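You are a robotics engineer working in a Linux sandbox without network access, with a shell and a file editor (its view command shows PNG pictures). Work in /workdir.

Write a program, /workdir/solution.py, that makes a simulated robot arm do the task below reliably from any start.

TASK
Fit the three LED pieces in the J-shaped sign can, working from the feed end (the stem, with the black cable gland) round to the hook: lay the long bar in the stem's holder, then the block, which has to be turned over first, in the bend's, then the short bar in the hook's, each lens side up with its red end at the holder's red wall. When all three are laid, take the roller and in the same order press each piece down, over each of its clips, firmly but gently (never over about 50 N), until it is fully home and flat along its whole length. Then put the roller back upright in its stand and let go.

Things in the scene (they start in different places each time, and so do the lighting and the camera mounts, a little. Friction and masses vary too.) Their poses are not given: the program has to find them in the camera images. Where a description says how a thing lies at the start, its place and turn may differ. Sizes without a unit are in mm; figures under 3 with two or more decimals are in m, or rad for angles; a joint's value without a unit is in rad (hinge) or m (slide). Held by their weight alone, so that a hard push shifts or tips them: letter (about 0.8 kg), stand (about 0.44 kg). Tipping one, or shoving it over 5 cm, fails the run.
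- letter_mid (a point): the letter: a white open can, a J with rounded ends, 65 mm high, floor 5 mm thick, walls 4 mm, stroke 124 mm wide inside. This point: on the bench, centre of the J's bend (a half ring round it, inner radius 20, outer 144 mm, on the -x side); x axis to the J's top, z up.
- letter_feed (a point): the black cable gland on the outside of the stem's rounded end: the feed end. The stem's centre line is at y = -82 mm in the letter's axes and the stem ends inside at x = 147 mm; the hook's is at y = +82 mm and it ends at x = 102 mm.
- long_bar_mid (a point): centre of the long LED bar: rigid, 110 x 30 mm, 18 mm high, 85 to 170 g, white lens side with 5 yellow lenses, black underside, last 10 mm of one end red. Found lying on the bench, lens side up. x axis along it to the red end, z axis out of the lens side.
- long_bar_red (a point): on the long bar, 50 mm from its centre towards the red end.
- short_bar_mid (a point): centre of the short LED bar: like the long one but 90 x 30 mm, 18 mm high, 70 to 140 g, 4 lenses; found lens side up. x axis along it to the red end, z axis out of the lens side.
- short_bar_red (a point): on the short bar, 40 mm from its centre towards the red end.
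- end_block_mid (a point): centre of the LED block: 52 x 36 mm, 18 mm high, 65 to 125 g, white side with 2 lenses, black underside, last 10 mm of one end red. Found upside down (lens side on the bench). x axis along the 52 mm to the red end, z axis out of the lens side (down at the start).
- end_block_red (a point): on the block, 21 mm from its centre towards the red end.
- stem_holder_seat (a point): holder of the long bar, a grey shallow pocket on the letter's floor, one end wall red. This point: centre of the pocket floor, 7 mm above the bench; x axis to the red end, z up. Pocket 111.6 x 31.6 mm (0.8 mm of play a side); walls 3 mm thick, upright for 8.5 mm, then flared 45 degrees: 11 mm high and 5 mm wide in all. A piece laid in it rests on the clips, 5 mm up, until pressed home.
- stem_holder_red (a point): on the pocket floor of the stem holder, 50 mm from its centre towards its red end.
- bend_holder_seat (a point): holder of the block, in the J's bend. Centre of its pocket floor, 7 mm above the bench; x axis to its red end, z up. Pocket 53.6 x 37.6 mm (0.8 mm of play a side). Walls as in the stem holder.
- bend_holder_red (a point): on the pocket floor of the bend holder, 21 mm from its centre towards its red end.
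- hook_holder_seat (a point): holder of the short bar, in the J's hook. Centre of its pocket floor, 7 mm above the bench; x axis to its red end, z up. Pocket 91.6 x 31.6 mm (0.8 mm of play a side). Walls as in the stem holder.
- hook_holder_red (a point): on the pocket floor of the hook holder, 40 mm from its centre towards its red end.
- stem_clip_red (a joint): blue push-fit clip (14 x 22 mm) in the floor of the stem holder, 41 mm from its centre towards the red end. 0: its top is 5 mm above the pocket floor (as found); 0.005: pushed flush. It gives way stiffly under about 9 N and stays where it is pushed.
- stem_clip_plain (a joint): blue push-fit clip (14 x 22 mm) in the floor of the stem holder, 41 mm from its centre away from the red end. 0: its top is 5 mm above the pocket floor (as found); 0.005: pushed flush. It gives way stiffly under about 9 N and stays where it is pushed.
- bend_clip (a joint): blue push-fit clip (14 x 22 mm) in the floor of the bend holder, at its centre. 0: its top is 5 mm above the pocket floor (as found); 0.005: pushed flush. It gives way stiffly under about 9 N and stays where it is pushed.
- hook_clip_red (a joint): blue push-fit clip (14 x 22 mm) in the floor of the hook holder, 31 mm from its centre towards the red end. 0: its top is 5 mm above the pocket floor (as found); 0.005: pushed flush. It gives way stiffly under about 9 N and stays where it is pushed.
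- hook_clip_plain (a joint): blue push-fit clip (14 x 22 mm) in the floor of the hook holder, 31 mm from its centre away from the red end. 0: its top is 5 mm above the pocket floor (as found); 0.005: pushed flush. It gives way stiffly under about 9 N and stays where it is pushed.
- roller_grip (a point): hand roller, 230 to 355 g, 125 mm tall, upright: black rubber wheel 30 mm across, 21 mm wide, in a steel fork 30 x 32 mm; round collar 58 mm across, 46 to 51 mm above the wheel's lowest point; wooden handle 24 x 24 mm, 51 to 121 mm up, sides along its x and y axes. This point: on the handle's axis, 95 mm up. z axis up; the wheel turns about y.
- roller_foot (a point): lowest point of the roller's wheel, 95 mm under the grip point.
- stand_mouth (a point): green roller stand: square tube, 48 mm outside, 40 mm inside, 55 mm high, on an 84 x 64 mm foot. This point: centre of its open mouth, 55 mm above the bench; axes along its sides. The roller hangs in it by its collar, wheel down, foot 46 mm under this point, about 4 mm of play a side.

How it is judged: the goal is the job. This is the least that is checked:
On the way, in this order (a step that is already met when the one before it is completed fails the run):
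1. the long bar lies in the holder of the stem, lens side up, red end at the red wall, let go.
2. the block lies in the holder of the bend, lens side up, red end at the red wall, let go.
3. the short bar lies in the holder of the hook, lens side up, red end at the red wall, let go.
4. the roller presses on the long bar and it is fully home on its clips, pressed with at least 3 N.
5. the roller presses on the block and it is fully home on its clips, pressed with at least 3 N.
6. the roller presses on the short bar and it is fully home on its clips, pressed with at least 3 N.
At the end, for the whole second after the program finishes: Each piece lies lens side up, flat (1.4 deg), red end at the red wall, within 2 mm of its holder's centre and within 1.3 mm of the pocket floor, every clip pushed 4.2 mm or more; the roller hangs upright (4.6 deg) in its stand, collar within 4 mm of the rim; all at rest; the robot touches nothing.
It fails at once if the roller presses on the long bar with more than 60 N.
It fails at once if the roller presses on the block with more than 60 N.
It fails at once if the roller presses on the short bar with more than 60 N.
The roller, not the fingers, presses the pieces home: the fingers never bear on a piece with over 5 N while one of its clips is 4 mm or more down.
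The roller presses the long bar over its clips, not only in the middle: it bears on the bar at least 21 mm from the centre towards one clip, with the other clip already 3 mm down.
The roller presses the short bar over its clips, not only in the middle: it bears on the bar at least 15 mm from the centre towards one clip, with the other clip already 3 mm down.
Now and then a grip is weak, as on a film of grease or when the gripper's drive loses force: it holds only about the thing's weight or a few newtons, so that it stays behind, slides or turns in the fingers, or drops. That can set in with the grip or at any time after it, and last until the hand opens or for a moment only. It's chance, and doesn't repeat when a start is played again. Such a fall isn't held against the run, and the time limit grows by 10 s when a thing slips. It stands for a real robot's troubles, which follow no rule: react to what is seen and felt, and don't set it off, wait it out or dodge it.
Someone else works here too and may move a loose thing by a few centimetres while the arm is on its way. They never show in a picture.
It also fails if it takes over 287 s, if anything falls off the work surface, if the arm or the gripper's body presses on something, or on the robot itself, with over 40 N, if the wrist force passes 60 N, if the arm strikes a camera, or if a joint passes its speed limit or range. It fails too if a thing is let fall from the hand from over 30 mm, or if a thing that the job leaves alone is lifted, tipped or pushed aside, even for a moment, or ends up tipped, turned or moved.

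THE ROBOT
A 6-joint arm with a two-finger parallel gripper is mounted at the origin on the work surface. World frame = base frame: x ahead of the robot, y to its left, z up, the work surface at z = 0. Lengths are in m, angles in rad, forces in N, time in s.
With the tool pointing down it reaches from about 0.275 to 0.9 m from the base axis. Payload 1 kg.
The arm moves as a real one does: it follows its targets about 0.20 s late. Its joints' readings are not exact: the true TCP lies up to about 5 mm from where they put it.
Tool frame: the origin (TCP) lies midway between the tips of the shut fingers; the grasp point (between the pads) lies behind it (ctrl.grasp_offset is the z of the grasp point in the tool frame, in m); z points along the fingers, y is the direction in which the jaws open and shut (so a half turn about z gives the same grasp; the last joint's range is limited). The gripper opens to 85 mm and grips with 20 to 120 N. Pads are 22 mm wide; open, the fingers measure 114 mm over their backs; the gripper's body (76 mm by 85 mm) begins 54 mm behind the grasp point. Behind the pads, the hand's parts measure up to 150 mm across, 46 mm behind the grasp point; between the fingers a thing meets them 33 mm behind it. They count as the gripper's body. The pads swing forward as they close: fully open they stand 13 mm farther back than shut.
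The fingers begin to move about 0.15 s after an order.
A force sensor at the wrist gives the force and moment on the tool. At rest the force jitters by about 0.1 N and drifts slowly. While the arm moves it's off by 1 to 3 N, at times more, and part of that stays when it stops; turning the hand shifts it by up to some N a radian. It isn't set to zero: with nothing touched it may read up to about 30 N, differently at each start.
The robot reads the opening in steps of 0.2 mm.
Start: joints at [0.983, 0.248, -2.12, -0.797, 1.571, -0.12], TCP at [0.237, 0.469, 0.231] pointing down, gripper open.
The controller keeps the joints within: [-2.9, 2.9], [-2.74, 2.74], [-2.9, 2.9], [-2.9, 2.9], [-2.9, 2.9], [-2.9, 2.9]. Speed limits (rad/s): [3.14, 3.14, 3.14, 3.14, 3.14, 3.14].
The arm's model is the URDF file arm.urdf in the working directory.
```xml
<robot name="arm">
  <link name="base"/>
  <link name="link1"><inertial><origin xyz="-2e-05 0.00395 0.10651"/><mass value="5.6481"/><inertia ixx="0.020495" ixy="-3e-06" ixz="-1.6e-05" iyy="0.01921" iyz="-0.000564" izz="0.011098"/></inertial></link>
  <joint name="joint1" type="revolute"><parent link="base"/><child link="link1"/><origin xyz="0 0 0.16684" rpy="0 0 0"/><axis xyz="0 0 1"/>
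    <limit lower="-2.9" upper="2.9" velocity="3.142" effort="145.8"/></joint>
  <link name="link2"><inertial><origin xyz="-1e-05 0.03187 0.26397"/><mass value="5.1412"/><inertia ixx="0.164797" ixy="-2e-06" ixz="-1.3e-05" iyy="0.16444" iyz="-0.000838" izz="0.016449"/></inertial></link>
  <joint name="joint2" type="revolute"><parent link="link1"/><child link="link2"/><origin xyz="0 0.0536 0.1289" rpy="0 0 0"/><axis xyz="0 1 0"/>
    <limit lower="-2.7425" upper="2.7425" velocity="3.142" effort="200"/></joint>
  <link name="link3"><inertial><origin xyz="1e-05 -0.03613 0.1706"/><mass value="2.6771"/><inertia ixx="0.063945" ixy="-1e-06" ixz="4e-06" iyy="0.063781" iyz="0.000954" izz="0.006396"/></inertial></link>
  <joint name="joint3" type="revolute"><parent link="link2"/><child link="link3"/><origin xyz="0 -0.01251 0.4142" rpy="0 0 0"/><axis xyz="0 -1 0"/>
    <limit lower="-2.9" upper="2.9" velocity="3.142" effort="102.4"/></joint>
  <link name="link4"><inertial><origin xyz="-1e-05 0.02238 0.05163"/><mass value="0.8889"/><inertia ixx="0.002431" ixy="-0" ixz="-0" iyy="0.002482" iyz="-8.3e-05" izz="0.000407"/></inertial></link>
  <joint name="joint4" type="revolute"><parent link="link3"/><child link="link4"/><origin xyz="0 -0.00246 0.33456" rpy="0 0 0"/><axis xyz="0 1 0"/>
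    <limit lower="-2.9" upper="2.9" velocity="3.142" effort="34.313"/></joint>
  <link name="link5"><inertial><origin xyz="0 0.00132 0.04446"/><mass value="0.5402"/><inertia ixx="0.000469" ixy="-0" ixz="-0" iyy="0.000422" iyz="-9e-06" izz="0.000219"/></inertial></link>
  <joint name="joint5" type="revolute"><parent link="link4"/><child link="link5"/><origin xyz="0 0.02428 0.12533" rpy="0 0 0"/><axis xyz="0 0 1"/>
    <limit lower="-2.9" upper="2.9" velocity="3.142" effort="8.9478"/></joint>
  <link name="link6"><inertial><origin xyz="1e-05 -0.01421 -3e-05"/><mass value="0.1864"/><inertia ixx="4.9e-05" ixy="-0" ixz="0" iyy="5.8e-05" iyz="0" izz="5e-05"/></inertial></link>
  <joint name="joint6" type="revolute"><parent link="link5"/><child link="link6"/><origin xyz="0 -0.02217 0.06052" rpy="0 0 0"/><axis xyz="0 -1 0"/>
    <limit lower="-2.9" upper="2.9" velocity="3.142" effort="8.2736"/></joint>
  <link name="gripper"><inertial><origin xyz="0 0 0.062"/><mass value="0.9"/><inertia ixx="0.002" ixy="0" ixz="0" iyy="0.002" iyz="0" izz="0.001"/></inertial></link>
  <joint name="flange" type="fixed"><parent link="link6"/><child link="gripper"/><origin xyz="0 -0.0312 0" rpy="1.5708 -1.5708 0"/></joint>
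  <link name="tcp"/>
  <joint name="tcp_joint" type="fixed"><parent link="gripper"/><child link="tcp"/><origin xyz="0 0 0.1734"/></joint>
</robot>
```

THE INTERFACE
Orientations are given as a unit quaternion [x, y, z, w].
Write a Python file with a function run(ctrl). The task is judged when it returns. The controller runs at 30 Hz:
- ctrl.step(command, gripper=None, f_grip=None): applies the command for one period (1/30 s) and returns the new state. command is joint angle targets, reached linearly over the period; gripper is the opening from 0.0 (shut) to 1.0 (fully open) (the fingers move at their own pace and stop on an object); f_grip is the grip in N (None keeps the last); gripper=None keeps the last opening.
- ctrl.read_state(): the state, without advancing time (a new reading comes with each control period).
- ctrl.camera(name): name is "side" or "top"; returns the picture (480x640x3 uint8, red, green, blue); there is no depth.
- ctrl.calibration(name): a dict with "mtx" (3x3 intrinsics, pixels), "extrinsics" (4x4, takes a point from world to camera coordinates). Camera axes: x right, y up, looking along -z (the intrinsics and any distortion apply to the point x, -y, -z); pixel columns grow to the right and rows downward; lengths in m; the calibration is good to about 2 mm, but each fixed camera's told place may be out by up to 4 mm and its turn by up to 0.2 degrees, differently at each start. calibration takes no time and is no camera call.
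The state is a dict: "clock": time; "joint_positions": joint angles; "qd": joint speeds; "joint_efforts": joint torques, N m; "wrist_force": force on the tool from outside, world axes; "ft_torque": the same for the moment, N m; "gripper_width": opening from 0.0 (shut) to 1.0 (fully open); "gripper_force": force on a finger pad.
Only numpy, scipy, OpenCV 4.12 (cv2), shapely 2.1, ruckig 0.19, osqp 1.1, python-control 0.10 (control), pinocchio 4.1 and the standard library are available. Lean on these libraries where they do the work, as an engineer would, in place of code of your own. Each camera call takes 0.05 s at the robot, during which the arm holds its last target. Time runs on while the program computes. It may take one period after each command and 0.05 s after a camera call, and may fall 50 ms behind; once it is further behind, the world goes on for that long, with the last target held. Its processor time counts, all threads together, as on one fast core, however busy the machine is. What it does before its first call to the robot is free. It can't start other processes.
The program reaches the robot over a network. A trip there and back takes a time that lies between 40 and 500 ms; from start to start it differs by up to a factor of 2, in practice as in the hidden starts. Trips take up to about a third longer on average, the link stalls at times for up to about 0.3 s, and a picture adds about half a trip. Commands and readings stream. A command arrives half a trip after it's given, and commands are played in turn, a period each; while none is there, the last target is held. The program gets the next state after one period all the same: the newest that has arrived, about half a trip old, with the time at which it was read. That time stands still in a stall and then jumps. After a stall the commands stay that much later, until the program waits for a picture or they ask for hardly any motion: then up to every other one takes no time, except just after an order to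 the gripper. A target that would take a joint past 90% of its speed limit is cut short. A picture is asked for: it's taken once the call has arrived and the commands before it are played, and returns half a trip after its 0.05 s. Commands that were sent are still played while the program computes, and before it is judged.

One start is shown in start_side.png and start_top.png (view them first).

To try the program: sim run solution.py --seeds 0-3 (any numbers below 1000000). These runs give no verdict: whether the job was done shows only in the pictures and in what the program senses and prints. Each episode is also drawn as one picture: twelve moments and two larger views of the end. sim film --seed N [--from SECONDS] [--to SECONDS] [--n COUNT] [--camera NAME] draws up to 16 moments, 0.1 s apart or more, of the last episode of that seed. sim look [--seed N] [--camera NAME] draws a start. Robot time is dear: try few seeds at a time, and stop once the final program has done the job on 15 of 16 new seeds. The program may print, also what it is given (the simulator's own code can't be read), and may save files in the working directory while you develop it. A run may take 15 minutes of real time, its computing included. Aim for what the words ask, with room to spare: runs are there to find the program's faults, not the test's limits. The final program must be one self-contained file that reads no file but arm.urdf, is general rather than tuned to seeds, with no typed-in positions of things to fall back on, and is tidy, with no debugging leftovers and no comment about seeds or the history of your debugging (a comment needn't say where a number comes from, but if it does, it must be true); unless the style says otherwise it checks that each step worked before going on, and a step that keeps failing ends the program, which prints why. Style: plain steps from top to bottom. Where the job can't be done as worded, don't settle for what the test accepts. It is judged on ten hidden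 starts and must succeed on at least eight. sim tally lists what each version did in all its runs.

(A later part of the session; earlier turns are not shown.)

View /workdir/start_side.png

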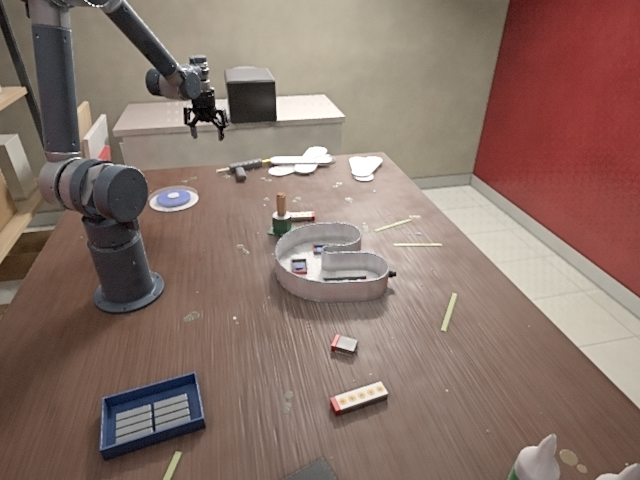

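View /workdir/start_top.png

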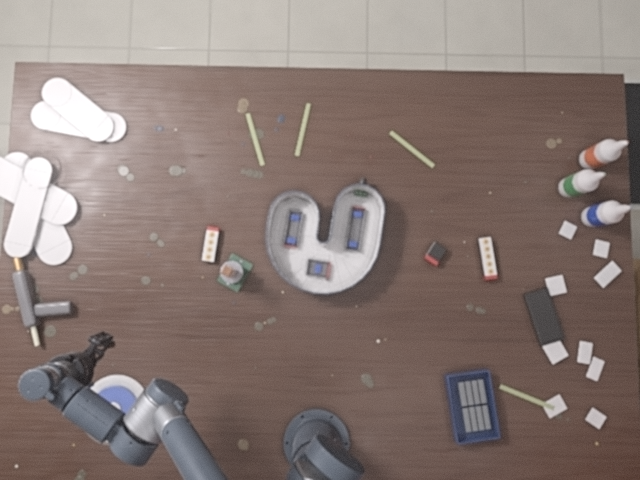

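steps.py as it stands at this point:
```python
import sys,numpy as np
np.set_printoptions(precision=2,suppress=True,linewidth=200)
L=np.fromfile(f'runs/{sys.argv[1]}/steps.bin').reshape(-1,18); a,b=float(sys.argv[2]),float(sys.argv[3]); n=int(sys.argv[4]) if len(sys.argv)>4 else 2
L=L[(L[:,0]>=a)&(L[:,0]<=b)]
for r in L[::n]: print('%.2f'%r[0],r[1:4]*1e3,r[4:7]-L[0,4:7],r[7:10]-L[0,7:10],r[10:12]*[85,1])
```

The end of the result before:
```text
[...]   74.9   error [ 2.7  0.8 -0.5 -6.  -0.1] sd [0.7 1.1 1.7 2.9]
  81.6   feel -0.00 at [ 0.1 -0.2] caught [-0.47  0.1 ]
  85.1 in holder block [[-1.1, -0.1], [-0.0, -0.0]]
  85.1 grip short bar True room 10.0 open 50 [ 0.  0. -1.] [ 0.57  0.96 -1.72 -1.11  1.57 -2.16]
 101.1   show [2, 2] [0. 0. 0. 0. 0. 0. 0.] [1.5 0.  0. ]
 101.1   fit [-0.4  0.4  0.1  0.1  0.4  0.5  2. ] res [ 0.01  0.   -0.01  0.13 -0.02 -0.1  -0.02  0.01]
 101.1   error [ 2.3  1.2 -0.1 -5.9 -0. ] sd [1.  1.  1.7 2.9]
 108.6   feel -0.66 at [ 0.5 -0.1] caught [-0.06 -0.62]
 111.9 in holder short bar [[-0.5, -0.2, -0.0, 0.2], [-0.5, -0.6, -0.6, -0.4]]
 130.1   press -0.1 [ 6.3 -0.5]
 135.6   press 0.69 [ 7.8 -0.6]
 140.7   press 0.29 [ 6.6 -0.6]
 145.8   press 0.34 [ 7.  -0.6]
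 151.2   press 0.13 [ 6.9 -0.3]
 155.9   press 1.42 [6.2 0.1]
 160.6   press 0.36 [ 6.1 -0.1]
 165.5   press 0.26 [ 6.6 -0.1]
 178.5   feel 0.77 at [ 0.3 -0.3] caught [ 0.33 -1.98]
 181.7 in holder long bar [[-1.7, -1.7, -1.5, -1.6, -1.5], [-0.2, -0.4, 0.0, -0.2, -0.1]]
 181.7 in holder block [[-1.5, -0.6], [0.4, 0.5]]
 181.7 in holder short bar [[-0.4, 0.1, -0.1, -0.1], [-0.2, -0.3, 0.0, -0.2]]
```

```bash
cd /workdir; tail -22 runs/64726/log.txt; python steps.py 64726 154 175 9 | cut -c1-110; python steps.py 96704 51.6 57.9 12; sim film --seed 8 --from 154 --to 175 --n 12
```

```text
 129.9   contact z -3.44 [-1.34, 1.0, 3.0, 0.2, 0.15, 0.04]
 129.9   dz -0.47 at [ 0.388 -0.338]
 131.0   grip width 28.5 force 43.6
 135.5   show [2, 2] [0. 0. 0. 0. 0. 0. 0.] [1.5 0.  0. ]
 135.5   fit [-0.7  0.3 -1.5  0.3 -0.4  1.1  0.8] res [ 0.18 -0.   -0.06 -0.08  0.16  0.01 -0.21  0.09]
 135.5   error [ 2.7  3.  -0.5 -3.5  1.1] sd [1.  1.9 2.3 2.9]
 138.3 side check (20, 20) 0.94
 142.8   contact z 20.02 [-0.7, 0.12, 2.6, -0.03, 0.13, 0.0]
 142.8   feel 0.01 at [0.5 0.1] caught [0.16 1.43]
 146.2 letter True [544.5 -28.6] 9.66
 146.2 in holder short bar [[-1.0, -0.6, 0.1, 0.2], [-0.1, -0.1, 0.3, 0.4]]
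 146.2 ## The short bar lies in its holder.
 147.9 letter True [544.5 -28.6] 9.66
 147.9 stand [746770, 746193, 746760, 746210] 676764 [ 578.  -329.4] 9.7
 150.6 side check (20, 20) 0.99
 154.5   grip width 23.1 force 69.5
 156.6 letter True [544.5 -28.6] 9.66
 165.6   contact z 73.15 [-1.71, 3.99, 24.85, 1.1, 0.32, 0.04]
 165.6   press -10.15 [ 6.2 -0.2]
 165.6 ## Pressing: the roller has slid in the fingers.
 170.6   contact z 73.28 [-1.42, 1.51, 5.69, 0.47, 0.33, 0.02]
 174.7 ## Stopped: the roller could not be gripped afresh.
154.02 [ 578.95 -327.98   89.94] [0. 0. 0.] [0. 0. 0.] [59.98  0.  ]
154.32 [ 579.9  -328.63   87.5 ] [-0.08  0.26  0.42] [-0.01 -0.   -0.  ] [29.44  0.  ]
154.62 [ 580.09 -328.71   87.59] [-0.71  1.22  2.85] [ 0.13  0.15 -0.01] [23.11 69.76]
154.93 [ 576.83 -326.61   88.81] [-0.93  0.66 -4.65] [ 0.05  0.09 -0.01] [23.26 58.98]
155.22 [ 577.93 -327.26  139.55] [-0.41  0.23 -1.9 ] [-0.01 -0.   -0.01] [23.26 57.91]
155.53 [ 578.56 -327.7   164.43] [-0.2   0.32 -2.64] [-0.01 -0.01  0.  ] [23.26 57.89]
155.82 [ 573.84 -305.11  166.88] [-0.09 -0.37 -2.71] [-0.1  -0.02 -0.01] [23.26 57.92]
156.12 [ 547.52 -205.87  168.41] [ 1.03  0.64 -3.17] [-0.01 -0.06 -0.01] [23.26 57.91]
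156.42 [490.1  -95.51 169.43] [-0.83  1.69 -1.9 ] [ 0.13  0.04 -0.02] [23.26 57.9 ]
157.01 [449.08 -44.73 168.12] [ 0.03  0.31 -2.38] [ 0.    0.01 -0.02] [23.26 57.9 ]
157.32 [450.45 -45.89 168.47] [-2.05  2.14 -3.27] [ 0.16  0.16 -0.01] [23.26 57.9 ]
157.62 [477.25 -84.37 168.61] [ 0.14  0.12 -2.39] [-0.03 -0.03 -0.  ] [23.26 57.91]
157.92 [ 491.08 -110.32  167.79] [-0.02  0.21 -2.31] [-0.03  0.   -0.01] [23.26 57.91]
158.22 [ 494.93 -113.29  154.91] [ 0.13  0.31 -1.86] [-0.02 -0.05  0.  ] [23.26 57.93]
158.51 [ 493.08 -112.82  115.11] [-0.05  0.4  -3.29] [-0.01  0.02 -0.01] [23.26 57.9 ]
158.82 [ 493.05 -112.87  108.76] [-0.21  0.42 -2.51] [ 0.    0.01 -0.01] [23.26 57.89]
159.10 [ 492.57 -112.76  108.12] [-0.22  0.31 -2.38] [-0.01 -0.   -0.  ] [23.26 57.89]
159.41 [ 492.38 -112.71  106.66] [-0.36  0.4  -2.31] [-0.    0.01  0.  ] [23.26 57.89]
159.72 [ 492.35 -112.76  104.51] [-0.43  0.54 -2.61] [-0.01  0.01 -0.01] [23.26 57.89]
160.01 [ 492.35 -112.75  102.48] [-0.12  0.57 -2.46] [0.01 0.01 0.  ] [23.26 57.89]
160.32 [ 492.35 -112.75  100.39] [-0.3   0.45 -2.26] [ 0.    0.   -0.01] [23.26 57.89]
160.62 [ 492.35 -112.75   98.3 ] [-0.19  0.6  -2.53] [ 0.01  0.02 -0.01] [23.26 57.89]
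160.92 [ 492.36 -112.75   96.27] [-0.19  0.4  -2.57] [-0.01  0.01 -0.01] [23.26 57.89]
161.21 [ 492.35 -112.75   94.24] [-0.16  0.33 -2.35] [-0.    0.01 -0.01] [23.26 57.89]
161.52 [ 492.35 -112.75   92.09] [-0.22  0.31 -2.52] [-0.01 -0.    0.  ] [23.26 57.89]
161.81 [ 492.36 -112.75   90.07] [-0.3   0.62 -2.33] [ 0.01 -0.    0.01] [23.26 57.89]
162.12 [ 492.31 -112.73   88.14] [-0.19  0.47 -2.43] [-0.   -0.   -0.01] [23.26 57.89]
162.41 [ 492.35 -112.75   86.79] [-0.23  0.44 -2.54] [-0.01 -0.   -0.  ] [23.26 57.89]
162.72 [ 492.36 -112.76   84.85] [-0.09  0.52 -2.58] [ 0.01  0.01 -0.  ] [23.26 57.89]
163.02 [ 492.73 -112.74   83.29] [-0.19  0.76 -1.14] [ 0.1   0.03 -0.02] [23.26 58.12]
163.31 [ 494.06 -113.38   82.74] [-0.55  0.59  5.75] [ 0.01  0.08 -0.01] [23.26 57.87]
163.62 [ 494.08 -113.39   80.46] [-0.42  0.66  5.57] [0.01 0.06 0.  ] [23.26 57.9 ]
163.92 [ 494.07 -113.37   78.36] [-0.44  0.48  5.71] [-0.01  0.03 -0.  ] [23.26 57.9 ]
164.21 [ 494.08 -113.38   76.31] [0.09 0.49 5.81] [-0.    0.03 -0.01] [23.26 57.91]
164.51 [ 494.08 -113.38   74.75] [-0.34  0.42  5.46] [ 0.01  0.04 -0.  ] [23.26 57.91]
164.81 [ 494.33 -113.39   72.99] [-0.73  0.82  7.41] [ 0.1   0.14 -0.01] [23.11 68.73]
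165.12 [ 496.31 -113.2    72.83] [-1.29  2.54 14.93] [0.6  0.28 0.01] [23.11 69.59]
165.41 [ 498.11 -112.99   72.7 ] [-1.77  4.17 21.68] [1.03 0.34 0.01] [23.11 70.46]
165.71 [ 498.53 -112.94   72.68] [-1.83  4.48 22.75] [1.09 0.35 0.01] [23.11 70.61]
166.02 [ 498.55 -112.94   72.68] [-1.95  4.41 22.68] [1.12 0.34 0.02] [23.11 70.62]
166.32 [ 498.55 -112.94   72.68] [-1.99  4.5  22.73] [1.11 0.34 0.02] [23.11 70.62]
166.61 [ 498.55 -112.94   72.68] [-1.92  4.5  22.71] [1.11 0.32 0.02] [23.11 70.62]
166.91 [ 498.55 -112.94   72.68] [-1.94  4.5  22.67] [1.12 0.33 0.01] [23.11 70.62]
167.22 [ 498.55 -112.94   72.68] [-1.85  4.46 22.68] [1.11 0.33 0.03] [23.11 70.62]
167.52 [ 498.55 -112.94   72.68] [-1.92  4.53 22.71] [1.11 0.33 0.02] [23.11 70.62]
167.81 [ 498.66 -112.88   72.71] [-2.05  3.94 20.18] [0.98 0.34 0.02] [23.11 70.61]
168.11 [ 498.73 -112.7    72.92] [0.04 2.03 9.47] [ 0.46 -0.07  0.  ] [23.11 69.32]
168.41 [ 498.66 -112.7    72.93] [-0.    1.96  8.77] [ 0.42 -0.07  0.  ] [23.11 69.25]
168.72 [ 498.66 -112.7    72.93] [0.03 1.92 8.67] [ 0.42 -0.08 -0.01] [23.11 69.24]
169.02 [ 498.66 -112.7    72.93] [0.   1.87 8.78] [ 0.42 -0.06  0.01] [23.11 69.24]
169.32 [ 498.66 -112.7    72.93] [0.05 1.92 8.67] [ 0.42 -0.08 -0.01] [23.11 69.24]
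169.62 [ 498.66 -112.69   72.93] [-0.01  1.9   8.79] [ 0.42 -0.08  0.01] [23.11 69.24]
169.91 [ 498.65 -112.7    72.93] [-0.06  1.89  8.79] [ 0.41 -0.07  0.  ] [23.11 69.24]
170.22 [ 498.65 -112.71   72.96] [-0.69  2.13  7.54] [0.47 0.13 0.01] [23.11 69.18]
170.52 [ 500.23 -112.53   72.84] [-1.47  3.27 13.09] [0.8  0.24 0.02] [23.11 69.44]
170.81 [ 501.59 -112.31   72.77] [-1.58  3.67 15.43] [0.89 0.25 0.04] [23.11 69.95]
171.11 [ 499.73 -112.6    71.16] [0.05 0.76 0.69] [ 0.01 -0.01 -0.02] [28.96  0.  ]
171.42 [ 499.87 -112.7    72.31] [-0.37  0.02  0.13] [-0.01  0.04 -0.01] [28.96  0.  ]
171.71 [ 500.29 -112.69   72.65] [-0.35  0.41  0.06] [-0.02  0.04 -0.  ] [28.96  0.  ]
172.01 [ 500.37 -112.73   72.32] [-0.25  0.51  0.23] [-0.02  0.02 -0.01] [28.96  0.  ]
172.31 [ 500.42 -112.76   70.88] [-0.36  0.44  0.26] [-0.01  0.04  0.01] [28.96  0.  ]
172.62 [ 500.42 -112.75   69.25] [-0.25  0.38  0.14] [-0.02  0.03 -0.01] [28.96  0.  ]
172.91 [ 500.44 -112.7    67.8 ] [-0.4   0.25  0.53] [-0.02  0.05 -0.01] [28.96  0.  ]
173.22 [ 500.63 -112.52   66.33] [-0.32  0.32  0.26] [-0.01  0.05 -0.02] [28.96  0.  ]
173.52 [ 500.62 -112.47   64.83] [-0.15  0.37  0.36] [-0.    0.06 -0.01] [28.96  0.  ]
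173.81 [ 500.55 -112.44   63.35] [-0.21  0.41  0.3 ] [-0.02  0.05 -0.01] [28.96  0.  ]
174.11 [ 500.48 -112.42   61.81] [-0.15  0.26  0.42] [-0.02  0.05 -0.01] [28.96  0.  ]
174.41 [ 500.64 -112.47   60.59] [-0.27  0.31  0.38] [-0.01  0.05 -0.  ] [28.96  0.  ]
51.62 [377.92 321.27  13.87] [0. 0. 0.] [0. 0. 0.] [50.17 43.28]
52.02 [377.58 320.67  13.17] [ 0.56  0.63 -1.55] [-0.08 -0.33 -0.14] [51.12 16.26]
52.42 [379.04 320.74  43.73] [ 0.43  0.54 -3.13] [-0.26 -0.51 -0.08] [51.12 15.64]
52.81 [376.25 319.54  58.46] [ 0.85 -0.01 -2.71] [-0.27 -0.51 -0.09] [51.12 15.65]
53.21 [373.5  318.54  56.03] [ 1.72 -1.77 -2.85] [ 0.15 -0.39 -0.09] [51.12 15.64]
53.62 [378.79 322.69  57.  ] [-0.19  0.64 -1.02] [0.87 0.31 0.03] [51.12 15.64]
54.01 [378.89 324.48  57.76] [ 0.73 -0.7  -1.79] [1.03 0.66 0.19] [51.12 15.64]
54.42 [379.37 322.3   39.26] [ 1.4  -0.42 -1.31] [1.03 0.65 0.22] [51.12 15.64]
54.82 [380.28 323.41  26.89] [ 1.2  -0.51 -0.95] [1.01 0.66 0.22] [51.12 15.64]
55.21 [380.32 323.44  26.16] [ 1.04 -0.66 -1.07] [1.03 0.65 0.23] [51.12 15.64]
55.62 [380.27 323.38  23.35] [ 1.23 -0.58 -1.01] [1.04 0.66 0.22] [51.12 15.64]
56.02 [380.27 323.39  20.56] [ 1.14 -0.08 -0.76] [1.03 0.66 0.22] [51.12 15.64]
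56.42 [380.31 323.38  18.12] [ 1.11 -0.3  -0.87] [1.02 0.65 0.23] [51.12 15.64]
56.82 [380.3  323.37  15.59] [ 1.17 -0.33 -0.99] [1.   0.66 0.23] [51.12 15.64]
57.21 [380.3  323.37  13.1 ] [ 1.09 -0.17 -0.99] [1.04 0.65 0.21] [51.12 15.64]
57.62 [380.75 323.5   11.09] [ 0.96 -0.2   1.38] [0.86 0.45 0.23] [51.27 16.35]
picture: /workdir/pics/part_0_8.png
```

View /workdir/pics/part_0_8.png

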